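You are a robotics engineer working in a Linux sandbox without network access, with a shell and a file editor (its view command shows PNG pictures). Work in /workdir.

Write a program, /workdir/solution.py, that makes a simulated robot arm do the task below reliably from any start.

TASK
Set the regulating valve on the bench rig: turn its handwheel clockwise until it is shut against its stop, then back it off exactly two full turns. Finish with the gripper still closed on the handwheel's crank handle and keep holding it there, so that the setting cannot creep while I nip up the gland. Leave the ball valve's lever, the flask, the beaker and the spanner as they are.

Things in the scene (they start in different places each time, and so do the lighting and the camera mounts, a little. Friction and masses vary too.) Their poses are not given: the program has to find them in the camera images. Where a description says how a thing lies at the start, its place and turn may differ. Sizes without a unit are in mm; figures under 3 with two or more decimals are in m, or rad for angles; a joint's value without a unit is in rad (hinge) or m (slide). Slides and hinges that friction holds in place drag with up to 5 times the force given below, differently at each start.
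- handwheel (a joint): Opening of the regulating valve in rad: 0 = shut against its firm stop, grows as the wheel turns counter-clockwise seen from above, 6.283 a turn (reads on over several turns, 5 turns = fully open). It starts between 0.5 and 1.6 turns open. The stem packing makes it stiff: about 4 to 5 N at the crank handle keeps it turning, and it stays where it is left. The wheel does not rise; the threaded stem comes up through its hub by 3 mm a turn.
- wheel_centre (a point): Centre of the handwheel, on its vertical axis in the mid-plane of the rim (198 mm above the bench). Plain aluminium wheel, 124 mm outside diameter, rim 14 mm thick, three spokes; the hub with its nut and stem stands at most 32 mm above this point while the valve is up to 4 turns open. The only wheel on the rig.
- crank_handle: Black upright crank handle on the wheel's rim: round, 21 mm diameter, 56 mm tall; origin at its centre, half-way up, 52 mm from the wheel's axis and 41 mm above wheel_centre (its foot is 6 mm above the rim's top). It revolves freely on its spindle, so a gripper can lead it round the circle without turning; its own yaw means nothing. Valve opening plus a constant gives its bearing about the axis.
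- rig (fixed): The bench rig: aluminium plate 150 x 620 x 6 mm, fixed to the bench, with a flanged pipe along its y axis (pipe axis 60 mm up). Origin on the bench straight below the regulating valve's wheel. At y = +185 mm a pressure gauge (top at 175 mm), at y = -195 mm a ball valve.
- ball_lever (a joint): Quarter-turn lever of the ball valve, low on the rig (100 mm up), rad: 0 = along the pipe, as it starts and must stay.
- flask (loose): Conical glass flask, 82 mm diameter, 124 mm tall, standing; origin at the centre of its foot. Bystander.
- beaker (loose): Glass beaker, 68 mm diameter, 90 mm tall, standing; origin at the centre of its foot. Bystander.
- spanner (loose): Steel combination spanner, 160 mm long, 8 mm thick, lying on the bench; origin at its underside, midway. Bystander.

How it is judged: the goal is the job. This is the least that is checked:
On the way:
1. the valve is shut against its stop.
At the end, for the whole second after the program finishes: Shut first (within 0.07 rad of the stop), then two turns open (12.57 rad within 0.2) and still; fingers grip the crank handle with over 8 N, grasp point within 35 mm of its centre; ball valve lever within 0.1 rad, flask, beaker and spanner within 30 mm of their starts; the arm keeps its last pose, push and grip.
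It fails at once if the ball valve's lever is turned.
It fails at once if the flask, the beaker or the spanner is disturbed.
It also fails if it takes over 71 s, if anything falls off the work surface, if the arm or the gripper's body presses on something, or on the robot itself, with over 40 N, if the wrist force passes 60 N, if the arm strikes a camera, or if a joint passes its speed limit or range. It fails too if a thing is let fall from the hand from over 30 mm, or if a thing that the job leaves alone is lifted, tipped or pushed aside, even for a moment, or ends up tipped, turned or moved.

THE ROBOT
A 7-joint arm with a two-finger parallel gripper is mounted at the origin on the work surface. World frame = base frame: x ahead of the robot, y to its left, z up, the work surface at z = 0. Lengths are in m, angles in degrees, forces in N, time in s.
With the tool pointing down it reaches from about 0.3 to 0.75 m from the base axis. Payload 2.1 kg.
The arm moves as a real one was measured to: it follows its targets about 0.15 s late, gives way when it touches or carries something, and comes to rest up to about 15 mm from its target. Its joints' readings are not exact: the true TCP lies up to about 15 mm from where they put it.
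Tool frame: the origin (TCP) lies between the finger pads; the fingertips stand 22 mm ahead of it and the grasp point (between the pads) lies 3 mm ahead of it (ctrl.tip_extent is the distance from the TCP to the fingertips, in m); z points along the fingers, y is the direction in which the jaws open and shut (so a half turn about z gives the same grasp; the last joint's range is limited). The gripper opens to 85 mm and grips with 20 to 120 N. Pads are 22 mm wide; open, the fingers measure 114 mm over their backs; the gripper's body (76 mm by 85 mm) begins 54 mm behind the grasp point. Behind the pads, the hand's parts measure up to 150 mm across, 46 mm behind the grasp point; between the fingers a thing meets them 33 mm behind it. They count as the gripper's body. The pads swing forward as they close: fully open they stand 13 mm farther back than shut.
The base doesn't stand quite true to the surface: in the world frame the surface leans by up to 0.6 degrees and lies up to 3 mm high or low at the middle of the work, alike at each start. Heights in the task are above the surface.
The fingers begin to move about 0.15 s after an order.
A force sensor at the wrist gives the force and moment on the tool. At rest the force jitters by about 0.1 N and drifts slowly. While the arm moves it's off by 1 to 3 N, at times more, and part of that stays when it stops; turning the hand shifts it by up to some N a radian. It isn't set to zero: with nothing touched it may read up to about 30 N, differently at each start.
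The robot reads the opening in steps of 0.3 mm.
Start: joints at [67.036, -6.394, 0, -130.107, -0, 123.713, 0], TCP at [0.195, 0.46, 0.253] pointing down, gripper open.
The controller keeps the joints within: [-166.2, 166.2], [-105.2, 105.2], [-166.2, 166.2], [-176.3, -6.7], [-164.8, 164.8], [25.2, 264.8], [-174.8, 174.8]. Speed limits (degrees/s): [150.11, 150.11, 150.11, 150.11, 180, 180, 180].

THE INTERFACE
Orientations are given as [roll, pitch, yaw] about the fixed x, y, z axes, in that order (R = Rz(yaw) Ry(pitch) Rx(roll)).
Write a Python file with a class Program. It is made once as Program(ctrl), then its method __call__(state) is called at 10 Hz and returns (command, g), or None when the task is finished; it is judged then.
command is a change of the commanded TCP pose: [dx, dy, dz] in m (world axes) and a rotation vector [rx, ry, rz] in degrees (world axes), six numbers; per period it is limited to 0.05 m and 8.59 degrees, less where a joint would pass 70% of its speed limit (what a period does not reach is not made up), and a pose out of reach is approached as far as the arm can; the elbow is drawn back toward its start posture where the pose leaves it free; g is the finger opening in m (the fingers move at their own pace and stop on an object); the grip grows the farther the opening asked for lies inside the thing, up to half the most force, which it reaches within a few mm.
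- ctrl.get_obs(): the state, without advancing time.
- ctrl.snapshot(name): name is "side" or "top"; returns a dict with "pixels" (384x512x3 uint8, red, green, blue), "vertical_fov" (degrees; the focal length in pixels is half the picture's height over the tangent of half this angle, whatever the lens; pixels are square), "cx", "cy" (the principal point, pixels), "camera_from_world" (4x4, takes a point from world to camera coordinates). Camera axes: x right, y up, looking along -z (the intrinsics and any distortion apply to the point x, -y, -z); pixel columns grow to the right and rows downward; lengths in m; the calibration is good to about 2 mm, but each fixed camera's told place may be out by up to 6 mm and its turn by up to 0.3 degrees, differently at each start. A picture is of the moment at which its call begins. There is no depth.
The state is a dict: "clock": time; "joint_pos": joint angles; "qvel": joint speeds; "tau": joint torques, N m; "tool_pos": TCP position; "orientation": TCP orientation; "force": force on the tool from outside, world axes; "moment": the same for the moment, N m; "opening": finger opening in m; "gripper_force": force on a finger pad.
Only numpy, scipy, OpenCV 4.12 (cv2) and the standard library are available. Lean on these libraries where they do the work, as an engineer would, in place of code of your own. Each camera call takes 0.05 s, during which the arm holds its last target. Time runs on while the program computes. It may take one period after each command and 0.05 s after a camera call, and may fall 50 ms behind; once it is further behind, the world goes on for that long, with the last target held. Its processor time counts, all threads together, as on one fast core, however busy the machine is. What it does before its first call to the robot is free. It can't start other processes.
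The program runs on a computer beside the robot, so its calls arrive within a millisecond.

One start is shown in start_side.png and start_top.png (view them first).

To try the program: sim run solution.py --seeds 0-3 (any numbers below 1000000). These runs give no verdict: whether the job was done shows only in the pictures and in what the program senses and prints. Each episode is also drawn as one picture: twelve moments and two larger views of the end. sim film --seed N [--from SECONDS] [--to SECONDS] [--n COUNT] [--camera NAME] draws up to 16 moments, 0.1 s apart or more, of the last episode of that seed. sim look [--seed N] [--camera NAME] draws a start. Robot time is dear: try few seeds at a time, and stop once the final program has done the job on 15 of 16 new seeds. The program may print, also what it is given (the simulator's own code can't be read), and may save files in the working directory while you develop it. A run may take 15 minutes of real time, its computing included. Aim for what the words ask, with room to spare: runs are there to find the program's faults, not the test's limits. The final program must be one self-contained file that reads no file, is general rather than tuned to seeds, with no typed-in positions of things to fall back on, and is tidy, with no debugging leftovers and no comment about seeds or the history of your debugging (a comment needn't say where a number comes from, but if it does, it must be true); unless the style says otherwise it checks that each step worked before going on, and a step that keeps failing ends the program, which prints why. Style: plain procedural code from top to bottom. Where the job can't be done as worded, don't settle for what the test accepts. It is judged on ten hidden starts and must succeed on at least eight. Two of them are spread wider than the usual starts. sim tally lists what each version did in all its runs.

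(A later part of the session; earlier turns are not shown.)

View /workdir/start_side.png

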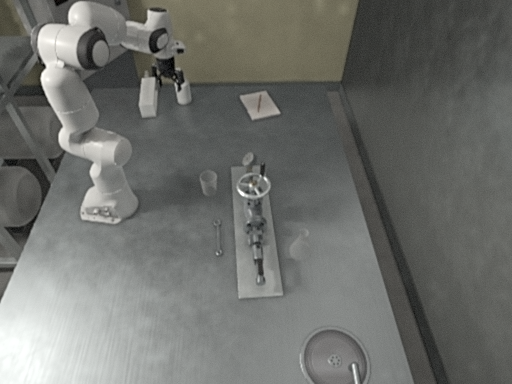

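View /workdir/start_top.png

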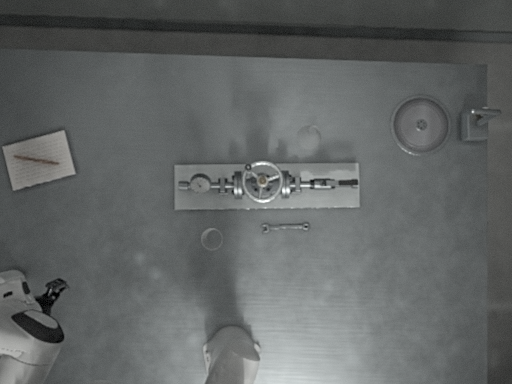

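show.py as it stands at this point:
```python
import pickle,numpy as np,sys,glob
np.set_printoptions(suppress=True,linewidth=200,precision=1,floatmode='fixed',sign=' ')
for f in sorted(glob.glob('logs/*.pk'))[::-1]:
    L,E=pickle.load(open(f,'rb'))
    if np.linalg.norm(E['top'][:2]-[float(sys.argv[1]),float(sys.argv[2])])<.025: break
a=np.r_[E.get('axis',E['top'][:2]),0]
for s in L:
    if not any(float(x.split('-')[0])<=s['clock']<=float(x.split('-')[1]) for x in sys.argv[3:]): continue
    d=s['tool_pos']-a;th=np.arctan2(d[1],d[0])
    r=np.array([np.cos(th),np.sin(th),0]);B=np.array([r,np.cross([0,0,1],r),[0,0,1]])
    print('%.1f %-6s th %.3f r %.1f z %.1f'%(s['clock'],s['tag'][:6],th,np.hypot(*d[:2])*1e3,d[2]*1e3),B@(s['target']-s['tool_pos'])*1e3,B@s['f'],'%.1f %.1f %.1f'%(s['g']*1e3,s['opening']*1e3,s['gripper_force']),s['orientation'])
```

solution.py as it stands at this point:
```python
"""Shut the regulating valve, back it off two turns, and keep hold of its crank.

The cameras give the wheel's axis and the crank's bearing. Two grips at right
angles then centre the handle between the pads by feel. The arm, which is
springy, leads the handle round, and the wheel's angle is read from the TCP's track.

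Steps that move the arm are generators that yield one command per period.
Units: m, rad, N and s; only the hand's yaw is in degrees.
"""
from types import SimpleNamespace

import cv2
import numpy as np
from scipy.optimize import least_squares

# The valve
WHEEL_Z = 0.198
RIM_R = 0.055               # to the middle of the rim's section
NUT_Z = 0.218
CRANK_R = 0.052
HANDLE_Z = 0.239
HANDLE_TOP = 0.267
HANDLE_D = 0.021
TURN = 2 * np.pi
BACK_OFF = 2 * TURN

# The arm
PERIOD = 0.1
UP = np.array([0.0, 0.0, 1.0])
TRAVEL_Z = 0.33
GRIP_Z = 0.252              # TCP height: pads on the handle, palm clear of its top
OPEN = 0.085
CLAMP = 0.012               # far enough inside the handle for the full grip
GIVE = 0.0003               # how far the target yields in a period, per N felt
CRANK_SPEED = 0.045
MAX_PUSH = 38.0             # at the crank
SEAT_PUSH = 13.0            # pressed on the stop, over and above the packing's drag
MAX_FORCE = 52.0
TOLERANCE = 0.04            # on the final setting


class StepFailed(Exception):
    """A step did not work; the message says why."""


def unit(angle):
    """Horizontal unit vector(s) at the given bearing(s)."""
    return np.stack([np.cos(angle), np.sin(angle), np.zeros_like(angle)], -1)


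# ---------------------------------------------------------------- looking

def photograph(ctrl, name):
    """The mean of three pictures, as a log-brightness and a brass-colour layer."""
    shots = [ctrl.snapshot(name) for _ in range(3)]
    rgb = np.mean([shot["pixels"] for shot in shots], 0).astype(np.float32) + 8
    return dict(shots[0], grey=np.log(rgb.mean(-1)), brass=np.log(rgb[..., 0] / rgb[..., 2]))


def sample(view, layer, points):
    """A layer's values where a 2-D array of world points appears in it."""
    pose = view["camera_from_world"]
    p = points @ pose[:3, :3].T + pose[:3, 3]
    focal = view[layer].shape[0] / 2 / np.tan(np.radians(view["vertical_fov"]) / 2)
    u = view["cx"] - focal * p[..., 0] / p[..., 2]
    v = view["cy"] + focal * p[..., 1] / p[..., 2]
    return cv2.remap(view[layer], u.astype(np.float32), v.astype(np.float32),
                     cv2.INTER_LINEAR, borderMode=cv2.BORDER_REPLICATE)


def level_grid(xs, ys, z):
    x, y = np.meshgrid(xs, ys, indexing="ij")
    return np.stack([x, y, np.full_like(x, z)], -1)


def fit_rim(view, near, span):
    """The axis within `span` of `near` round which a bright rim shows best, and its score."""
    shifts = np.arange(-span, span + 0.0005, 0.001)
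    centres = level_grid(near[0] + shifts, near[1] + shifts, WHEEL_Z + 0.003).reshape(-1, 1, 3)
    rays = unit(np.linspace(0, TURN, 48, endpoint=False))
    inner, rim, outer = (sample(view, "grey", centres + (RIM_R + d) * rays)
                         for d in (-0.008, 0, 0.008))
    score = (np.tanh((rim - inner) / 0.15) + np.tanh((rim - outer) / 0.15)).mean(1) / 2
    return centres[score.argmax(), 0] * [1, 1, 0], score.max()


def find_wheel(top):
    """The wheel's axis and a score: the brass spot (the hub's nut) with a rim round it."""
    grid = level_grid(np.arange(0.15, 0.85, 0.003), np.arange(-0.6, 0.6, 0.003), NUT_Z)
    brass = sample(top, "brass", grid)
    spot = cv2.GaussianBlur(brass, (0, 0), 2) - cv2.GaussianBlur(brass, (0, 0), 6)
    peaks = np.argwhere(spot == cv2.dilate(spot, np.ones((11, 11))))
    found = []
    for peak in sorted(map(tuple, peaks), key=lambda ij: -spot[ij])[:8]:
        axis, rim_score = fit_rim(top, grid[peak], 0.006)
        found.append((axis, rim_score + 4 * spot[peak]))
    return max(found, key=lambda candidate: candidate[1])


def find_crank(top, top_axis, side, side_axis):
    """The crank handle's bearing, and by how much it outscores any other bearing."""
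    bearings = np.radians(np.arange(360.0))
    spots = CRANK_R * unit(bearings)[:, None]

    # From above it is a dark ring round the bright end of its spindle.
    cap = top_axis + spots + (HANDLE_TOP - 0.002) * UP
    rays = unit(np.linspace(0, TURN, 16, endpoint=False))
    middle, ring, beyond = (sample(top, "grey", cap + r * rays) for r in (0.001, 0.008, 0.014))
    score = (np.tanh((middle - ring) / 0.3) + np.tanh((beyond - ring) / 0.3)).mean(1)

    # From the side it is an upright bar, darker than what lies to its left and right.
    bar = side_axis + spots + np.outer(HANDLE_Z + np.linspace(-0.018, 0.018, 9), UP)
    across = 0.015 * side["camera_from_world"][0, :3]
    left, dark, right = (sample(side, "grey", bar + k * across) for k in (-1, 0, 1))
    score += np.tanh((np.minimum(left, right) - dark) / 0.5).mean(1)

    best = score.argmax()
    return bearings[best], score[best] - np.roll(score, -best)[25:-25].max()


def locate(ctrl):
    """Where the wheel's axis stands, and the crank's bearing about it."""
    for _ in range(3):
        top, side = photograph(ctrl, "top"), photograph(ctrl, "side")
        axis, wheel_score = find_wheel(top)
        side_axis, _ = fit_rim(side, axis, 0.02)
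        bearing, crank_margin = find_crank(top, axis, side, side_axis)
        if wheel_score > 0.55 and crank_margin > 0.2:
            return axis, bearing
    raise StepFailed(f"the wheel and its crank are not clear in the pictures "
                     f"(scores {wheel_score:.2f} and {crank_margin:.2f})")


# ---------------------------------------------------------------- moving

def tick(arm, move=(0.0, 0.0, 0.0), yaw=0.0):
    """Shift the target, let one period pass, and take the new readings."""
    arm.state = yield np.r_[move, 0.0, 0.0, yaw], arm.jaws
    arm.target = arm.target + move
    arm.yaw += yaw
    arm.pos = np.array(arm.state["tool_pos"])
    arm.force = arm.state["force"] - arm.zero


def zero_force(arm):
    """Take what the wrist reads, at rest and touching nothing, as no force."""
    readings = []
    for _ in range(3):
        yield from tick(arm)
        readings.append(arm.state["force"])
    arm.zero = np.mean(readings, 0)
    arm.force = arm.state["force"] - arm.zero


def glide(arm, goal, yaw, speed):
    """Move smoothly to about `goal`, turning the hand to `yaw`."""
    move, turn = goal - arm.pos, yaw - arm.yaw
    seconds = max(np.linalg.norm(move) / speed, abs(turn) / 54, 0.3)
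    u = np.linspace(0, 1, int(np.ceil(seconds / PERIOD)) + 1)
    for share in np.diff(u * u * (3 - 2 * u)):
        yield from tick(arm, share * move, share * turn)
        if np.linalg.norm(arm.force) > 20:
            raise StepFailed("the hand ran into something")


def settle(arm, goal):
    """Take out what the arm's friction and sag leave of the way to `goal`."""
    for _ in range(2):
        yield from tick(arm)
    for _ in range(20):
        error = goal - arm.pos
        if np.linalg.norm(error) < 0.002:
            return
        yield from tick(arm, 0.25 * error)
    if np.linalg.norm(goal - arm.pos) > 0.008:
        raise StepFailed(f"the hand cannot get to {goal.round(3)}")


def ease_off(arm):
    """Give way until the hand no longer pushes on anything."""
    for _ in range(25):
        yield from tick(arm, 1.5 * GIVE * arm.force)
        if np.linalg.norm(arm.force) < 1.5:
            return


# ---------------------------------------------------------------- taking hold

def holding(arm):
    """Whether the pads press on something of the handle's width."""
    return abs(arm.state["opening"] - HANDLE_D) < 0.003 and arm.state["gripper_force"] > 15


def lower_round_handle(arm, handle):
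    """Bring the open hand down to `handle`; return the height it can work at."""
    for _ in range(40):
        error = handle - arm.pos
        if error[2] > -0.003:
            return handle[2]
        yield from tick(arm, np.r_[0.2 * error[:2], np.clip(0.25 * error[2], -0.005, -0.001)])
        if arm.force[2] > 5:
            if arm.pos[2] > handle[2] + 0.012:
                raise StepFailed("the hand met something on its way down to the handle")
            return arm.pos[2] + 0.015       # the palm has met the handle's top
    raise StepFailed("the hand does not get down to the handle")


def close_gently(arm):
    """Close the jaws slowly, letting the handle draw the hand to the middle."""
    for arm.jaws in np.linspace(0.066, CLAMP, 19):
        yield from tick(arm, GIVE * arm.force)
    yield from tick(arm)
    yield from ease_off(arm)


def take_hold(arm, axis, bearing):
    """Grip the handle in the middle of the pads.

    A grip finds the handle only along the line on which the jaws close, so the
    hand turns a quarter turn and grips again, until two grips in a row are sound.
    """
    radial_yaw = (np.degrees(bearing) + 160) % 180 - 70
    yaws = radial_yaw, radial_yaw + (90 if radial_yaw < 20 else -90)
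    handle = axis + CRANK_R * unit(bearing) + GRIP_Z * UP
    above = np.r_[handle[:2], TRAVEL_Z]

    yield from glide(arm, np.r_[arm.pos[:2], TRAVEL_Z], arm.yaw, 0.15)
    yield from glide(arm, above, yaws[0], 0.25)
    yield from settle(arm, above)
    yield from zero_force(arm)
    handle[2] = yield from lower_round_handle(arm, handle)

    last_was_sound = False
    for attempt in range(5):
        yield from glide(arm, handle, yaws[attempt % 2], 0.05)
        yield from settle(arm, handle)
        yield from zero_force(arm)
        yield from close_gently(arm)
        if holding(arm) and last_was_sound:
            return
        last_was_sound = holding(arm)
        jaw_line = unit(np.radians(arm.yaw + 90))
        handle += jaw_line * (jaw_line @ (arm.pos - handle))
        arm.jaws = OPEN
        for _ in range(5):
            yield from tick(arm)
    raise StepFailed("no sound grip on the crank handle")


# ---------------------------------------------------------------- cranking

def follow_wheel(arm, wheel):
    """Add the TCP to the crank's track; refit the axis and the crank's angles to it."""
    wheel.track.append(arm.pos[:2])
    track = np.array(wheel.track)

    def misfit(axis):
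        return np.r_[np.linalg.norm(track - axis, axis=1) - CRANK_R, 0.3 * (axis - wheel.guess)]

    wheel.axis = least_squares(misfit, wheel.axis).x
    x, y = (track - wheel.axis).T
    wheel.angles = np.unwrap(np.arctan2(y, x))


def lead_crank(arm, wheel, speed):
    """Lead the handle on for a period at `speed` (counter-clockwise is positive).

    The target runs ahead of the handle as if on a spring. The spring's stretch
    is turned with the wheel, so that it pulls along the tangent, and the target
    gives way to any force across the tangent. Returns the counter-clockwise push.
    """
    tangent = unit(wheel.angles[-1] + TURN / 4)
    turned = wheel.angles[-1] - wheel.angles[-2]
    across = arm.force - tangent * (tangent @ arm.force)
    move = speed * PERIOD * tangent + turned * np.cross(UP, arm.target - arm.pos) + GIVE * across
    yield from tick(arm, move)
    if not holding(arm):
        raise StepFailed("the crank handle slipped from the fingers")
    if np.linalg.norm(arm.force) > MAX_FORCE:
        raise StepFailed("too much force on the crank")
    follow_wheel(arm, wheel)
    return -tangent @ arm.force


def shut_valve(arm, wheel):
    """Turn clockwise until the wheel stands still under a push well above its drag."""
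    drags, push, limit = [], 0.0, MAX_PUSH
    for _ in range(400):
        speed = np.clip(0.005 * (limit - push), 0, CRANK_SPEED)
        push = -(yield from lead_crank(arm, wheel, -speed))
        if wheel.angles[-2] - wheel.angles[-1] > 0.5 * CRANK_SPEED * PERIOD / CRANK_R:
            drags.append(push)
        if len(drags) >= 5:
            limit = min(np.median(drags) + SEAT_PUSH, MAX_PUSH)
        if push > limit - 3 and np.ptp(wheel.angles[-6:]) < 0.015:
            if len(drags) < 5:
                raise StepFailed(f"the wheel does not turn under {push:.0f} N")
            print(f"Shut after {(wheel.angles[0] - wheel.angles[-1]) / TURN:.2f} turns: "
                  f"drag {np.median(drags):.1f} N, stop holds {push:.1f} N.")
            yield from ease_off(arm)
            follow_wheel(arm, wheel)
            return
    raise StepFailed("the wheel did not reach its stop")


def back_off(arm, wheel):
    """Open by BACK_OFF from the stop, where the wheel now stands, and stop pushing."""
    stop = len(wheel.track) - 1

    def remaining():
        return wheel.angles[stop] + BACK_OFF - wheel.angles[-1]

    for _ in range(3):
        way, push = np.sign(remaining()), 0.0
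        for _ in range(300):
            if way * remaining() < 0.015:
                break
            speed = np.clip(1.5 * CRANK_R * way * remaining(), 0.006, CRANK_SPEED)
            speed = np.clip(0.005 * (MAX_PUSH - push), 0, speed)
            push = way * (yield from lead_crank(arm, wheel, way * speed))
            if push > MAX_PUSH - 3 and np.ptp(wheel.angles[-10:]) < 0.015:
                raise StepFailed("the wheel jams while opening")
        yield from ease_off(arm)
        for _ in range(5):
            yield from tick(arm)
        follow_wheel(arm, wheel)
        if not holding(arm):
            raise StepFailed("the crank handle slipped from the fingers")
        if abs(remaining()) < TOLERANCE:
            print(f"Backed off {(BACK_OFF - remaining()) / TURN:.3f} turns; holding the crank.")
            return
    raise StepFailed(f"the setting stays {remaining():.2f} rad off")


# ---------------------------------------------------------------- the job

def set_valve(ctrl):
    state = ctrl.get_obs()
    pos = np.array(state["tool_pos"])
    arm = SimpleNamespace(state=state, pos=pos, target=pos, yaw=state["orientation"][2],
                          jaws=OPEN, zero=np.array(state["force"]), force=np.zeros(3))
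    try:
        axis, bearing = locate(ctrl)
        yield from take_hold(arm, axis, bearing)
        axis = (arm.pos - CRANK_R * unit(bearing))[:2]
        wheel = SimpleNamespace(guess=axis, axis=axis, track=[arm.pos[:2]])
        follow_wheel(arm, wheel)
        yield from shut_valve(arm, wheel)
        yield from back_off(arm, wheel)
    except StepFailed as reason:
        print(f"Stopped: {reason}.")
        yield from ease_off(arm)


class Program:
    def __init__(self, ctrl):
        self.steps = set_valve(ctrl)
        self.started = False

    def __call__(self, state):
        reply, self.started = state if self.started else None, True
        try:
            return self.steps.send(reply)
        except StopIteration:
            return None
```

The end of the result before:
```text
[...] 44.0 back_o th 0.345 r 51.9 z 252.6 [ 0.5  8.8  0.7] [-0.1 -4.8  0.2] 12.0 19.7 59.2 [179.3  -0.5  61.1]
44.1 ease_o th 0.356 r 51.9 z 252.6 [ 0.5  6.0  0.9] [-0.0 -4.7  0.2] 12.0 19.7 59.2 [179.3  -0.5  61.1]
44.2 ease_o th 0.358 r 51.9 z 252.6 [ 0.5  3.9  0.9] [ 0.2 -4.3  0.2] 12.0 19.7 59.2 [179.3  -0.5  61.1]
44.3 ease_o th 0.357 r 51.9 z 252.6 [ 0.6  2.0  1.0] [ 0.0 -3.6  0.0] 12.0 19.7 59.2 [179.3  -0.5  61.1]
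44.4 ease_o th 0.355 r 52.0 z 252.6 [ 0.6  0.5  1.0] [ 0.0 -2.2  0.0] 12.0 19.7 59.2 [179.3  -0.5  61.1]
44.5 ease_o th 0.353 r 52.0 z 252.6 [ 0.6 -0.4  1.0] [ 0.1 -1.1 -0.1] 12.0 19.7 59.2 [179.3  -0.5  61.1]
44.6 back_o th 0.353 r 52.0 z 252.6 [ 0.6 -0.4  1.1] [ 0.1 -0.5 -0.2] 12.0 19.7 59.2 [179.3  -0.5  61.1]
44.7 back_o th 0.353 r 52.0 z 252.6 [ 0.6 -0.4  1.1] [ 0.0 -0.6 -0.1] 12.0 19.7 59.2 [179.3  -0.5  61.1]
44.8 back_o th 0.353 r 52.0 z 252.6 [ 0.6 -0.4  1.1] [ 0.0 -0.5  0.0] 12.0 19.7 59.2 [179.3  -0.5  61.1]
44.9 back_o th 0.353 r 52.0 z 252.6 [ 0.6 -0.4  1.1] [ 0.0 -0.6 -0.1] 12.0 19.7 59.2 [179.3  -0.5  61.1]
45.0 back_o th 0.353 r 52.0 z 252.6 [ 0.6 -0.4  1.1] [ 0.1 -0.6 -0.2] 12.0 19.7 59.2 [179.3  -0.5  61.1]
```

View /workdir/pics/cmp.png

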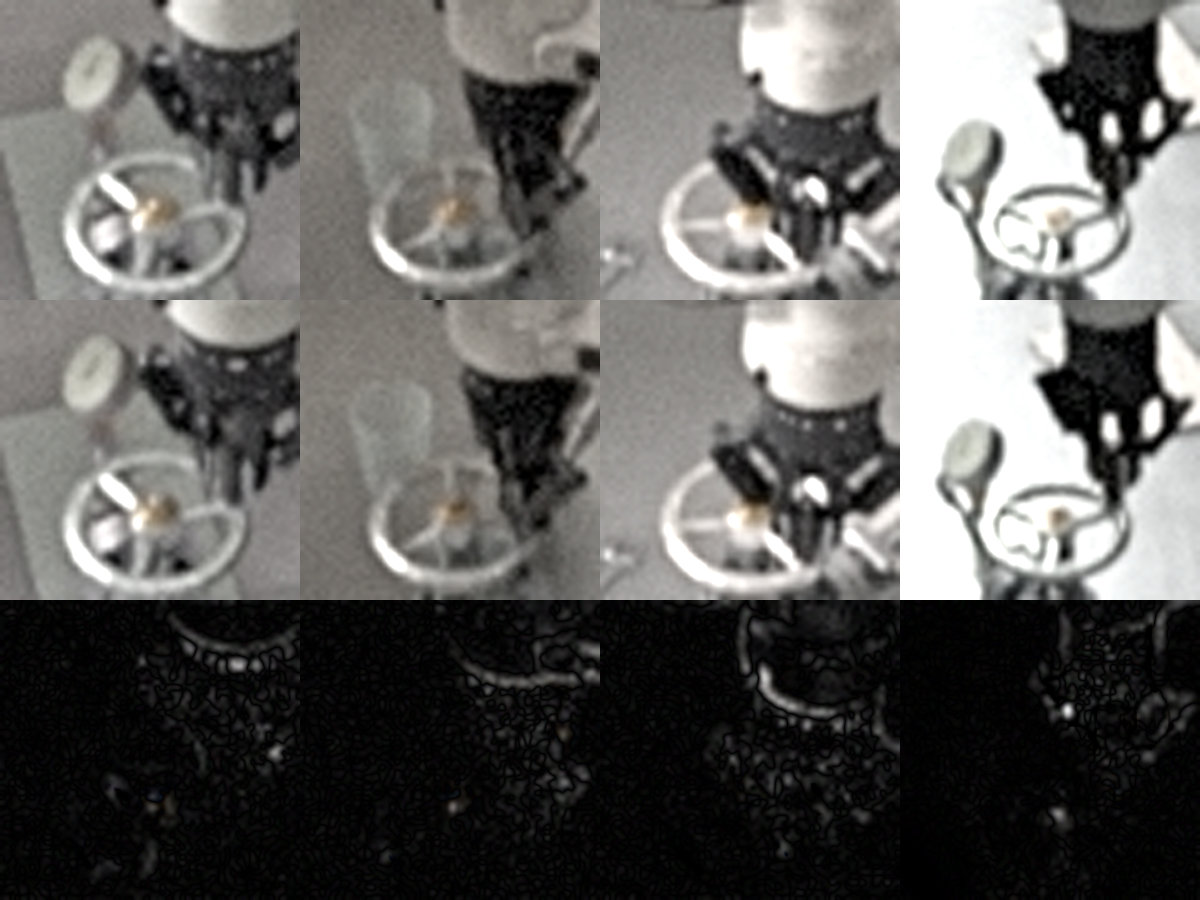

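```bash
cd /workdir; python3 - <<'E'
s=open('solution.py').read()
s=s.replace("""        side_axis, _ = fit_rim(side, axis, 0.02)
""","""        side_axis, side_score = fit_rim(side, axis, 0.02)
""").replace("""            return axis, bearing
""","""            return ((axis + side_axis) / 2 if side_score > 0.5 else axis), bearing
""")
open('solution.py','w').write(s)
E
cat solution.py devtail.py > st1.py; cat >> st1.py <<'E'
GRIP_Z=0.229
_lo=locate
def locate(ctrl):
    a,b=_lo(ctrl); d=0.016*unit(b+np.pi/2)*np.sign(unit(b+np.pi/2)[1]); print('inject',d.round(3),'bearing',round(b,2)); return a+d,b
_lr=lower_round_handle
def lower_round_handle(arm,h):
    z=yield from _lr(arm,h); print('lowered to',arm.pos[2].round(4),arm.force.round(1)); return z
_cg=close_gently
def close_gently(arm):
    yield from _cg(arm); print('grip %.1f'%(arm.state['opening']*1e3),(arm.pos*1e3).round(1))
E
sim run st1.py --seeds 4-7
```

```text
seed 4: ran (49.0 s)
  peaks (forces smoothed over 0.04 s; joint_speed as a share of its limit): {'wrist_N': 19.53, 'joint_speed': 0.43}
  printed:
    inject [-0.014  0.008  0.   ] bearing 1.06
    lowered to 0.2308 [ 0.   0.4 -0.1]
    grip 11.9 [628.8  99.5 232.4]
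    grip 19.7 [631.   97.9 238.1]
    grip 19.7 [631.8  96.7 235.4]
    Shut after 1.23 turns: drag 7.0 N, stop holds 20.0 N.
    Backed off 2.000 turns; holding the crank.
    glide@0.4 settle@3.3 zero_f@4.2 lower_@4.5 glide@6.7 settle@7.0 zero_f@7.2 close_@7.5 ease_o@9.5 take_h@9.7 glide@10.2 settle@11.9 zero_f@12.1 close_@12.4 ease_o@14.4 take_h@14.9 glide@15.4 settle@17.1 zero_f@18.3 close_@18.6 ease_o@20.6 shut_v@20.7 ease_o@30.4 back_o@31.1 ease_o@46.7 back_o@47.2
    axis [0.625 0.045] -top [ 7.6 -9. ] -side [ 10.6 -11. ] -guess [18.  -6.3] margin 1.83
    z 234.8..236.2 open 19.7..19.7 tilt 1.1 endF [-0.1 -0.5  0. ] grip 61
seed 5: ran (40.0 s)
  peaks (forces smoothed over 0.04 s; joint_speed as a share of its limit): {'wrist_N': 28.03, 'joint_speed': 0.43}
  printed:
    inject [-0.005  0.015 -0.   ] bearing 3.44
    lowered to 0.2311 [-0.1  0.3 -0.1]
    grip 11.9 [436.9 111.5 231.2]
    grip 19.7 [442.9 100.7 234.2]
    grip 11.9 [501.8  38.9 299.1]
    grip 30.5 [483.7  97.5 232.4]
    grip 31.2 [489.9  97.8 229.1]
    Stopped: no sound grip on the crank handle.
    glide@0.4 settle@2.7 zero_f@3.7 lower_@4.0 glide@6.2 settle@6.5 zero_f@6.7 close_@7.0 ease_o@9.0 take_h@9.5 glide@10.0 settle@11.7 zero_f@13.7 close_@14.0 ease_o@16.0 take_h@16.3 glide@16.8 settle@18.5 zero_f@20.7 close_@21.0 ease_o@23.0 take_h@25.5 glide@26.0 settle@28.2 zero_f@28.9 close_@29.2 ease_o@31.2 take_h@31.4 glide@31.9 settle@33.6 zero_f@35.8 close_@36.1 ease_o@38.1 take_h@38.2 ease_o@38.7
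seed 6: stopped at 20.67 s: the force at the wrist passed 60 N (20.67 s)
  peaks (forces smoothed over 0.04 s; joint_speed as a share of its limit): {'wrist_N': 60.11, 'joint_speed': 0.44}
  printed:
    inject [ 0.001  0.016 -0.   ] bearing 3.05
    lowered to 0.231 [0.2 0.3 0.2]
    grip 11.9 [503.3   3.2 231.7]
    grip 19.7 [506.4  -5.  233.7]
seed 7: stopped at 18.92 s: the arm or the gripper's body pressed on something with over 40 N (gripper body on crank_handle_c0) (18.92 s)
  peaks (forces smoothed over 0.04 s; joint_speed as a share of its limit): {'wrist_N': 12.05, 'joint_speed': 0.42}
  printed:
    inject [-0.016  0.001 -0.   ] bearing 4.66
    lowered to 0.2307 [-0.  -0.2 -0.4]
    grip 11.9 [670.9   7.7 236.6]
    grip 11.9 [688.2   8.1 233.4]
seed 4 drawn, picture: /workdir/pics/film_29_4.png
seed 5 drawn, picture: /workdir/pics/film_29_5.png
seed 6 drawn, picture: /workdir/pics/film_29_6.png
seed 7 drawn, picture: /workdir/pics/film_29_7.png
4 run
```

```bash
cd /workdir; python3 show.py .444 .112 8-9 10-12 13.5-21.2 | awk 'NR%2==0'; sim film --seed 5 --from 9 --to 24 --n 12 --camera side; sim film --seed 7 --from 15 --to 19 --n 4 --camera side
```

```text
8.1 close_ th -2.071 r 47.5 z 250.5 [-2.3  2.1 -2.1] [-0.1  0.1 -0.1] 57.0 60.0 0.0 [179.0   1.1 -27.6]
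8.3 close_ th -2.071 r 47.5 z 250.5 [-2.3  2.2 -2.2] [-0.1 -0.0  0.0] 51.0 54.2 0.0 [179.0   1.1 -27.6]
8.5 close_ th -2.071 r 47.4 z 250.5 [-2.2  2.2 -2.2] [ 0.1 -0.0 -0.1] 45.0 48.1 0.0 [179.0   1.1 -27.6]
8.7 close_ th -2.071 r 47.4 z 250.4 [-2.2  2.2 -2.2] [-0.0 -0.0 -0.2] 39.0 42.0 0.0 [179.0   1.1 -27.6]
8.9 close_ th -2.070 r 47.4 z 250.4 [-2.3  2.1 -2.2] [-0.1 -0.0 -0.2] 33.0 36.3 0.0 [179.0   1.1 -27.6]
10.0 take_h th -2.063 r 52.9 z 250.4 [-3.0  0.8 -0.6] [ 0.3 -0.3 -0.3] 85.0 20.0 59.3 [179.0   1.0 -27.7]
10.2 take_h th -2.067 r 52.2 z 250.1 [-2.3  1.0 -0.3] [-0.1  0.0  0.2] 85.0 40.7 0.0 [179.0   1.0 -27.6]
10.4 take_h th -2.067 r 52.0 z 250.1 [-2.1  1.0 -0.3] [-0.1  0.0 -0.3] 85.0 69.8 0.0 [179.1   1.0 -27.6]
10.6 glide  th -2.067 r 52.2 z 250.1 [-2.2  1.0 -0.2] [-0.1 -0.0 -0.1] 85.0 85.1 0.0 [179.1   1.0 -27.2]
10.8 glide  th -2.067 r 52.1 z 250.1 [-2.1  0.9 -0.0] [-0.2 -0.4 -0.1] 85.0 85.1 0.0 [179.2   1.1 -22.9]
11.0 glide  th -2.067 r 52.0 z 250.1 [-1.8  0.9  0.3] [-0.4  0.8 -0.3] 85.0 85.1 0.0 [179.4   1.2 -13.7]
11.2 glide  th -2.067 r 51.9 z 250.1 [-1.6  0.9  0.6] [-1.3 -0.1  0.0] 85.0 85.1 0.0 [179.7   1.3  -0.6]
11.4 glide  th -2.067 r 52.0 z 250.1 [-1.6  0.8  0.9] [-0.9 -0.2 -1.1] 85.0 85.1 0.0 [-179.9    1.3   14.5]
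11.6 glide  th -2.068 r 53.1 z 250.1 [-2.5  0.8  1.2] [-0.6  0.1 -0.3] 85.0 85.1 0.0 [-179.6    1.2   29.9]
11.8 glide  th -2.068 r 53.7 z 250.1 [-3.1  0.8  1.5] [-0.6 -0.8 -0.7] 85.0 85.1 0.0 [-179.3    1.1   43.9]
12.0 glide  th -2.068 r 53.6 z 250.1 [-2.8  0.8  1.6] [-1.3 -0.2 -0.5] 85.0 85.1 0.0 [-179.1    0.9   54.7]
13.6 close_ th -2.067 r 52.3 z 250.1 [-1.9  0.7  2.3] [-0.1  0.0 -0.4] 45.0 48.1 0.0 [-179.0    0.8   62.4]
13.8 close_ th -2.067 r 52.3 z 250.1 [-1.9  0.7  2.2] [ 0.1 -0.0 -0.1] 39.0 42.0 0.0 [-179.0    0.8   62.4]
14.0 close_ th -2.067 r 52.3 z 250.1 [-1.9  0.7  2.1] [-0.0 -0.1  0.0] 33.0 36.3 0.0 [-179.0    0.8   62.4]
14.2 close_ th -2.067 r 52.3 z 250.1 [-1.9  0.6  2.1] [-0.2 -0.1 -0.3] 27.0 30.2 0.0 [-179.0    0.8   62.4]
14.4 close_ th -2.067 r 52.2 z 250.1 [-1.9  0.6  2.0] [ 0.2 -3.7  1.6] 21.0 24.1 1.7 [-179.0    0.8   62.4]
14.6 close_ th -2.069 r 52.3 z 250.5 [-2.0 -1.3  2.2] [ 0.3 -1.8 -2.3] 15.0 20.0 59.4 [-179.0    0.8   62.4]
14.8 close_ th -2.070 r 52.3 z 250.5 [-1.9 -1.8  1.5] [ 0.0 -0.8 -0.8] 12.0 20.0 59.5 [-179.0    0.8   62.4]
15.0 shut_v th -2.071 r 52.3 z 250.5 [-1.8 -6.6  0.9] [-0.0 -0.6 -0.2] 12.0 20.0 59.6 [-179.0    0.8   62.4]
15.2 shut_v th -2.081 r 52.3 z 250.4 [ -1.4 -15.1   0.8] [-0.3  4.8 -0.2] 12.0 20.0 59.3 [-179.3    0.8   62.4]
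15.4 shut_v th -2.210 r 52.3 z 250.3 [  0.2 -17.4   0.7] [-2.0  4.9 -1.3] 12.0 20.0 59.0 [-179.3    0.7   62.4]
15.6 shut_v th -2.393 r 52.3 z 250.2 [ -0.2 -17.0   0.1] [-1.5  4.7 -1.3] 12.0 20.0 59.0 [-179.3    0.7   62.6]
15.8 shut_v th -2.575 r 52.3 z 250.1 [ -0.5 -16.7  -0.4] [-0.7  5.1 -0.4] 12.0 20.0 59.1 [-179.3    0.7   63.1]
16.0 shut_v th -2.750 r 52.2 z 250.0 [ -0.4 -16.7  -0.5] [-0.6  5.2 -0.2] 12.0 20.0 59.2 [-179.2    0.8   63.7]
16.2 shut_v th -2.919 r 52.2 z 250.0 [ -0.3 -17.0  -0.7] [-0.4  4.7  0.3] 12.0 20.0 59.2 [-179.2    0.8   64.2]
16.4 shut_v th -3.083 r 52.1 z 249.9 [ -0.1 -17.6  -0.3] [ 0.5  5.1  0.5] 12.0 20.0 59.4 [-179.2    0.9   64.4]
16.6 shut_v th 3.033 r 52.1 z 249.9 [  0.7 -17.9   0.1] [ 0.7  4.6  0.4] 12.0 20.0 59.4 [-179.2    0.9   64.4]
16.8 shut_v th 2.851 r 52.0 z 249.9 [  1.5 -17.5   0.5] [ 0.1  4.6 -0.2] 12.0 20.0 59.5 [-179.2    1.0   64.4]
17.0 shut_v th 2.665 r 52.0 z 249.8 [  2.1 -16.9   0.5] [-1.8  4.8 -0.4] 12.0 20.0 59.5 [-179.2    1.0   64.4]
17.2 shut_v th 2.497 r 52.1 z 249.8 [  0.5 -17.5  -0.6] [-4.0  4.2 -2.1] 12.0 20.0 58.9 [-179.5    1.1   64.3]
17.4 shut_v th 2.349 r 52.1 z 249.8 [ -1.8 -19.0  -1.4] [-3.1  4.9 -0.2] 12.0 20.0 58.7 [-179.8    1.1   64.3]
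17.6 shut_v th 2.171 r 52.0 z 249.8 [ -2.2 -19.0  -1.2] [ 0.3  4.7  2.2] 12.0 20.0 58.9 [-179.8    1.0   64.3]
17.8 shut_v th 1.982 r 52.0 z 249.9 [ -1.6 -18.3   0.2] [ 1.1  4.5  2.4] 12.0 20.0 59.0 [-179.9    0.9   64.3]
18.0 shut_v th 1.799 r 52.0 z 250.0 [ -0.6 -17.9   1.2] [ 1.2  4.5  1.2] 12.0 20.0 58.9 [-179.9    0.8   64.3]
18.2 shut_v th 1.615 r 52.1 z 250.0 [  0.5 -17.3   1.8] [ 0.6  4.5  0.6] 12.0 20.0 58.8 [-180.0    0.7   64.4]
18.4 shut_v th 1.426 r 52.1 z 250.1 [  1.6 -16.6   2.1] [ 0.7  5.2  0.4] 12.0 20.0 58.7 [ 179.9    0.6   64.3]
18.6 shut_v th 1.232 r 52.3 z 250.2 [  2.2 -15.5   2.4] [-0.1  4.6  0.5] 12.0 20.0 58.6 [ 179.8    0.4   64.3]
18.8 shut_v th 1.047 r 52.4 z 250.3 [  2.0 -15.0   2.4] [-1.3  4.8  0.4] 12.0 20.0 58.5 [ 179.7    0.3   64.2]
19.0 shut_v th 0.867 r 52.3 z 250.4 [  1.8 -14.7   2.6] [-1.0  4.9  0.4] 12.0 20.0 58.6 [ 179.8    0.2   63.9]
19.2 shut_v th 0.688 r 52.3 z 250.5 [  1.6 -14.5   2.6] [-0.9  4.4 -0.0] 12.0 20.0 58.6 [ 179.8    0.1   63.4]
19.4 shut_v th 0.513 r 52.3 z 250.6 [  1.5 -14.5   2.6] [-1.2  4.0  0.1] 12.0 20.0 58.6 [ 179.8    0.0   62.8]
19.6 shut_v th 0.342 r 52.3 z 250.7 [  1.2 -14.8   2.5] [-1.2  4.6  0.4] 12.0 20.0 58.5 [179.8  -0.0  62.3]
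19.8 shut_v th 0.173 r 52.2 z 250.7 [  1.1 -15.1   2.7] [-0.4 12.7  3.5] 12.0 20.0 59.0 [179.7  -0.1  62.2]
20.0 shut_v th 0.170 r 52.1 z 250.8 [ -0.2 -21.0   3.6] [-0.1 12.9  0.2] 12.0 20.0 59.1 [-179.8   -0.1   62.5]
20.2 shut_v th 0.165 r 52.0 z 250.8 [ -0.2 -24.9   3.6] [-0.3 16.2 -0.1] 12.0 20.0 59.6 [-179.5   -0.4   62.6]
20.4 ease_o th 0.164 r 52.0 z 250.7 [ -0.6 -17.9   3.6] [-0.8 16.9  0.3] 12.0 20.0 60.1 [-179.3   -0.6   62.7]
20.6 ease_o th 0.173 r 52.1 z 250.7 [-1.7 -4.4  3.8] [-2.7  9.3 -0.2] 12.0 20.0 60.0 [-179.3   -0.6   62.7]
20.8 ease_o th 0.181 r 52.1 z 250.6 [-4.6  2.1  4.1] [-1.1  2.4 -1.2] 12.0 20.0 60.0 [-179.3   -0.6   62.8]
21.0 ease_o th 0.184 r 52.0 z 250.6 [-4.5  3.1  2.5] [ 1.4 -0.3 -2.0] 12.0 20.0 59.7 [-179.3   -0.5   62.9]
21.2 ease_o th 0.185 r 52.0 z 250.6 [-3.3  2.7  1.0] [ 1.6 -0.8 -1.3] 12.0 20.0 59.7 [-179.3   -0.5   62.9]
picture: /workdir/pics/part_0_5.png
picture: /workdir/pics/part_1_7.png
```

```bash
cd /workdir; python3 show.py .484 .108 8-9.5 11-21.2 | awk 'NR%2==0'
```

View /workdir/pics/part_0_5.png

```text
8.1 close_ th 3.094 r 53.0 z 227.8 [-1.0 -1.7 -2.4] [-1.3 -0.3  0.8] 33.0 36.3 0.4 [-179.1    0.7  106.4]
8.3 close_ th 3.086 r 51.0 z 228.3 [ 0.2 -1.5 -2.4] [-2.3 -0.5  1.2] 27.0 30.2 0.7 [-179.6    0.7  106.4]
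8.5 close_ th 3.078 r 49.2 z 228.8 [ 0.5 -1.4 -2.3] [-3.0 -0.8  1.4] 21.0 24.1 0.9 [-179.9    0.8  106.4]
8.7 close_ th 3.073 r 47.6 z 229.6 [ 0.2 -1.8 -2.0] [-4.1 -0.4  1.3] 15.0 18.3 1.1 [ 179.8    0.7  106.3]
8.9 close_ th 3.067 r 46.5 z 230.3 [ 0.1 -1.6 -2.3] [ 1.3  0.8  5.9] 12.0 12.2 4.2 [ 179.7    0.8  106.3]
9.1 ease_o th 3.066 r 46.3 z 230.5 [ 2.0 -0.5  2.1] [ 2.8  1.3  4.4] 12.0 12.2 3.1 [ 179.6    0.7  106.3]
9.3 ease_o th 3.066 r 46.2 z 231.0 [ 4.2  0.4  5.1] [ 1.1  0.4  1.1] 12.0 11.9 0.6 [ 179.6    0.7  106.3]
9.5 take_h th 3.066 r 46.1 z 231.6 [ 4.9  0.6  5.0] [ 0.2  0.4 -0.2] 85.0 11.9 0.0 [ 179.5    0.7  106.4]
11.1 glide  th 3.044 r 46.0 z 233.1 [ 5.5  0.7  0.9] [-0.6 -1.0 -0.3] 85.0 85.1 0.0 [179.2  -0.2  51.0]
11.3 glide  th 3.039 r 46.1 z 233.0 [ 5.5  0.8  0.7] [-0.2 -1.2 -0.4] 85.0 85.1 0.0 [179.3  -0.4  37.0]
11.5 glide  th 3.041 r 46.1 z 232.8 [ 5.6  0.6  0.6] [-0.4 -0.8 -0.4] 85.0 85.1 0.0 [179.4  -0.5  26.2]
11.7 settle th 3.042 r 46.1 z 232.8 [ 5.6  0.5  0.6] [-0.9 -0.5  0.3] 85.0 85.1 0.0 [179.4  -0.6  20.2]
11.9 settle th 3.042 r 46.1 z 232.8 [ 5.7  0.5 -0.4] [-0.9 -0.1 -0.1] 85.0 85.1 0.0 [179.5  -0.6  18.8]
12.1 settle th 3.049 r 46.9 z 231.8 [ 5.1 -0.0 -1.2] [-1.1 -0.6  0.0] 85.0 85.1 0.0 [179.5  -0.4  18.6]
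12.3 settle th 3.059 r 48.2 z 230.5 [ 3.6 -0.9 -1.1] [-0.7 -0.6 -0.1] 85.0 85.1 0.0 [179.5  -0.3  18.5]
12.5 settle th 3.061 r 48.5 z 230.1 [ 2.5 -1.5 -1.4] [-1.0 -0.3 -0.1] 85.0 85.1 0.0 [179.5  -0.2  18.4]
12.7 settle th 3.062 r 48.6 z 229.7 [ 1.5 -2.1 -1.5] [-1.0 -0.3 -0.1] 85.0 85.1 0.0 [179.5  -0.2  18.4]
12.9 settle th 3.056 r 48.9 z 228.9 [ 0.2 -2.3 -0.9] [-0.8 -0.5 -0.2] 85.0 85.1 0.0 [179.6  -0.1  18.3]
13.1 settle th 3.049 r 49.1 z 228.3 [-1.1 -2.3 -0.2] [-0.9 -0.6 -0.1] 85.0 85.1 0.0 [179.7  -0.0  18.3]
13.3 settle th 3.047 r 49.2 z 228.2 [-2.4 -2.5  0.2] [-1.0 -0.3 -0.1] 85.0 85.1 0.0 [179.7  -0.0  18.3]
13.5 settle th 3.046 r 49.0 z 228.4 [-3.4 -2.7  0.4] [-0.9 -0.2 -0.2] 85.0 85.1 0.0 [179.8  -0.0  18.3]
13.7 zero_f th 3.037 r 47.8 z 228.9 [-2.8 -2.3  0.1] [-1.0 -0.4 -0.4] 85.0 85.1 0.0 [179.9  -0.1  18.2]
13.9 zero_f th 3.030 r 47.3 z 228.7 [-2.3 -2.0  0.3] [-1.1 -0.4 -0.2] 85.0 85.1 0.0 [179.9  -0.1  18.2]
14.1 close_ th 3.026 r 47.3 z 228.7 [-2.3 -1.8  0.4] [ 0.2  4.2  5.1] 63.0 79.3 0.0 [180.0  -0.1  18.2]
14.3 close_ th 3.099 r 43.8 z 231.0 [ 1.0 -2.6  0.9] [-0.8  3.3  1.8] 57.0 60.3 0.0 [-180.0   -0.4   17.7]
14.5 close_ th 3.124 r 43.1 z 231.5 [ 1.2 -1.7  1.3] [ 0.6  3.5  1.8] 51.0 54.2 0.7 [-180.0   -0.5   17.6]
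14.7 close_ th -3.124 r 42.4 z 232.0 [ 2.5 -1.2  2.2] [ 1.1  2.7  2.1] 45.0 48.1 1.2 [180.0  -0.5  17.5]
14.9 close_ th -3.087 r 41.8 z 232.4 [ 3.8 -1.2  3.0] [ 1.0  2.8  1.6] 39.0 42.0 1.2 [179.9  -0.6  17.4]
15.1 close_ th -3.050 r 41.4 z 233.0 [ 4.6 -1.3  3.5] [ 0.5  2.2  1.6] 33.0 36.3 1.2 [179.9  -0.6  17.3]
15.3 close_ th -3.014 r 41.1 z 233.5 [ 5.3 -1.6  4.0] [ 0.7  2.8  1.1] 27.0 30.2 1.3 [179.8  -0.7  17.2]
15.5 close_ th -2.977 r 40.8 z 233.9 [ 5.7 -1.6  4.0] [ 0.2  2.7  0.4] 21.0 24.1 1.3 [179.8  -0.7  17.1]
15.7 close_ th -2.963 r 40.8 z 234.3 [ 5.8 -1.7  3.7] [-1.8  0.9 -5.3] 15.0 19.7 59.1 [179.8  -0.8  17.1]
15.9 close_ th -2.963 r 40.8 z 234.3 [ 5.2 -1.4  2.1] [-1.6  1.1 -3.2] 12.0 19.7 59.2 [179.8  -0.8  17.1]
16.1 ease_o th -2.962 r 40.8 z 234.3 [ 3.8 -0.5 -0.7] [-1.1  0.5 -1.4] 12.0 19.7 59.3 [179.8  -0.8  17.1]
16.3 take_h th -2.961 r 40.8 z 234.2 [ 3.3 -0.3 -1.2] [-0.6  0.1  0.4] 85.0 19.7 59.6 [179.8  -0.8  17.1]
16.5 take_h th -2.959 r 41.0 z 233.4 [ 3.0 -0.5 -0.4] [-0.1  0.1  0.2] 85.0 40.7 0.0 [179.8  -0.7  17.0]
16.7 take_h th -2.965 r 41.1 z 233.3 [ 3.0 -0.2 -0.3] [ 0.0 -0.0  0.1] 85.0 69.8 0.0 [179.8  -0.6  17.1]
16.9 glide  th -2.970 r 41.1 z 233.3 [ 3.1  0.1 -0.4] [ 0.1  0.1  0.3] 85.0 85.1 0.0 [179.8  -0.6  17.1]
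17.1 glide  th -2.992 r 41.1 z 233.3 [ 3.2  1.1 -0.9] [-0.3  0.0  0.3] 85.0 85.1 0.0 [179.9  -0.6  20.8]
17.3 glide  th -2.992 r 41.1 z 233.2 [ 3.5  1.2 -1.4] [-0.1  0.5  1.6] 85.0 85.1 0.0 [-180.0   -0.7   29.9]
17.5 glide  th -3.002 r 41.5 z 232.5 [ 3.5  1.7 -1.5] [ 0.5 -0.3  0.9] 85.0 85.1 0.0 [-179.9   -0.7   42.8]
17.7 glide  th -3.002 r 42.3 z 231.7 [ 3.2  1.8 -1.4] [ 1.1  0.1 -0.7] 85.0 85.1 0.0 [-179.9   -0.7   57.9]
17.9 glide  th -2.965 r 43.1 z 230.6 [ 2.7  0.2 -1.0] [ 4.3  7.0  1.3] 85.0 85.1 3.6 [179.9  -0.5  73.2]
18.1 glide  th -2.740 r 45.9 z 230.4 [ -1.0 -10.1  -1.3] [ 7.5  7.8  5.3] 85.0 85.1 5.6 [-180.0    0.2   86.4]
18.3 glide  th -2.587 r 48.4 z 230.4 [ -5.3 -16.8  -1.6] [ 11.9  10.2   5.8] 85.0 85.1 7.4 [-179.9    0.8   96.7]
18.5 settle th -2.512 r 49.9 z 230.5 [ -8.2 -20.0  -1.7] [ 10.0  14.6   5.9] 85.0 85.1 8.0 [-179.9    1.2  102.3]
18.7 settle th -2.496 r 50.2 z 230.5 [-11.6 -25.4  -2.2] [  9.5  14.6   5.6] 85.0 85.1 8.1 [-179.9    1.4  103.5]
18.9 settle th -2.679 r 44.4 z 235.1 [ -5.7 -28.4  -7.5] [ 2.9  1.4  1.6] 85.0 85.1 0.0 [ 179.6    1.0  104.5]
19.1 settle th 2.906 r 51.3 z 228.1 [-3.5  2.7 -2.8] [ 2.1 -1.1 -0.5] 85.0 85.1 0.0 [-179.5    0.7  107.8]
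19.3 settle th 3.020 r 49.5 z 224.6 [-6.6  6.4  1.8] [ 0.9  0.3  0.1] 85.0 85.1 0.0 [-179.1    0.6  107.1]
19.5 settle th -3.050 r 46.4 z 225.0 [-5.5  3.0  3.6] [ 1.3  0.4 -0.5] 85.0 85.1 0.0 [-179.1    0.5  106.4]
19.7 settle th -3.003 r 45.4 z 225.7 [-5.7  2.7  4.7] [ 2.7 -1.5 -1.1] 85.0 85.1 0.8 [-179.2    0.4  106.6]
19.9 settle th -2.998 r 45.3 z 225.8 [-6.7  3.5  6.3] [ 3.6 -2.6 -1.9] 85.0 85.1 1.5 [-179.2    0.4  106.7]
20.1 settle th -2.994 r 45.2 z 225.9 [-7.5  4.2  7.8] [ 4.7 -3.3 -2.7] 85.0 85.1 1.9 [-179.3    0.4  106.8]
20.3 settle th -2.991 r 45.1 z 226.0 [-8.4  5.0  9.2] [ 5.6 -3.9 -3.6] 85.0 85.1 2.2 [-179.3    0.2  106.9]
20.5 settle th -2.992 r 43.9 z 227.1 [-8.1  5.7  9.6] [ 4.7 -4.3 -3.6] 85.0 85.1 2.4 [-179.4    0.2  106.9]
20.7 zero_f th -2.991 r 42.6 z 228.5 [-7.0  6.1  8.6] [ 5.0 -4.4 -4.2] 85.0 85.1 2.6 [-179.6    0.1  107.0]
20.9 zero_f th -2.991 r 42.6 z 228.5 [-7.0  6.1  8.6] [ 5.1 -4.5 -4.3] 85.0 85.1 2.6 [-179.6    0.1  107.0]
21.1 close_ th -2.995 r 41.2 z 230.0 [-5.5  6.3  7.0] [-7.8 -1.0  3.2] 63.0 79.3 2.3 [-179.8    0.1  107.1]
```

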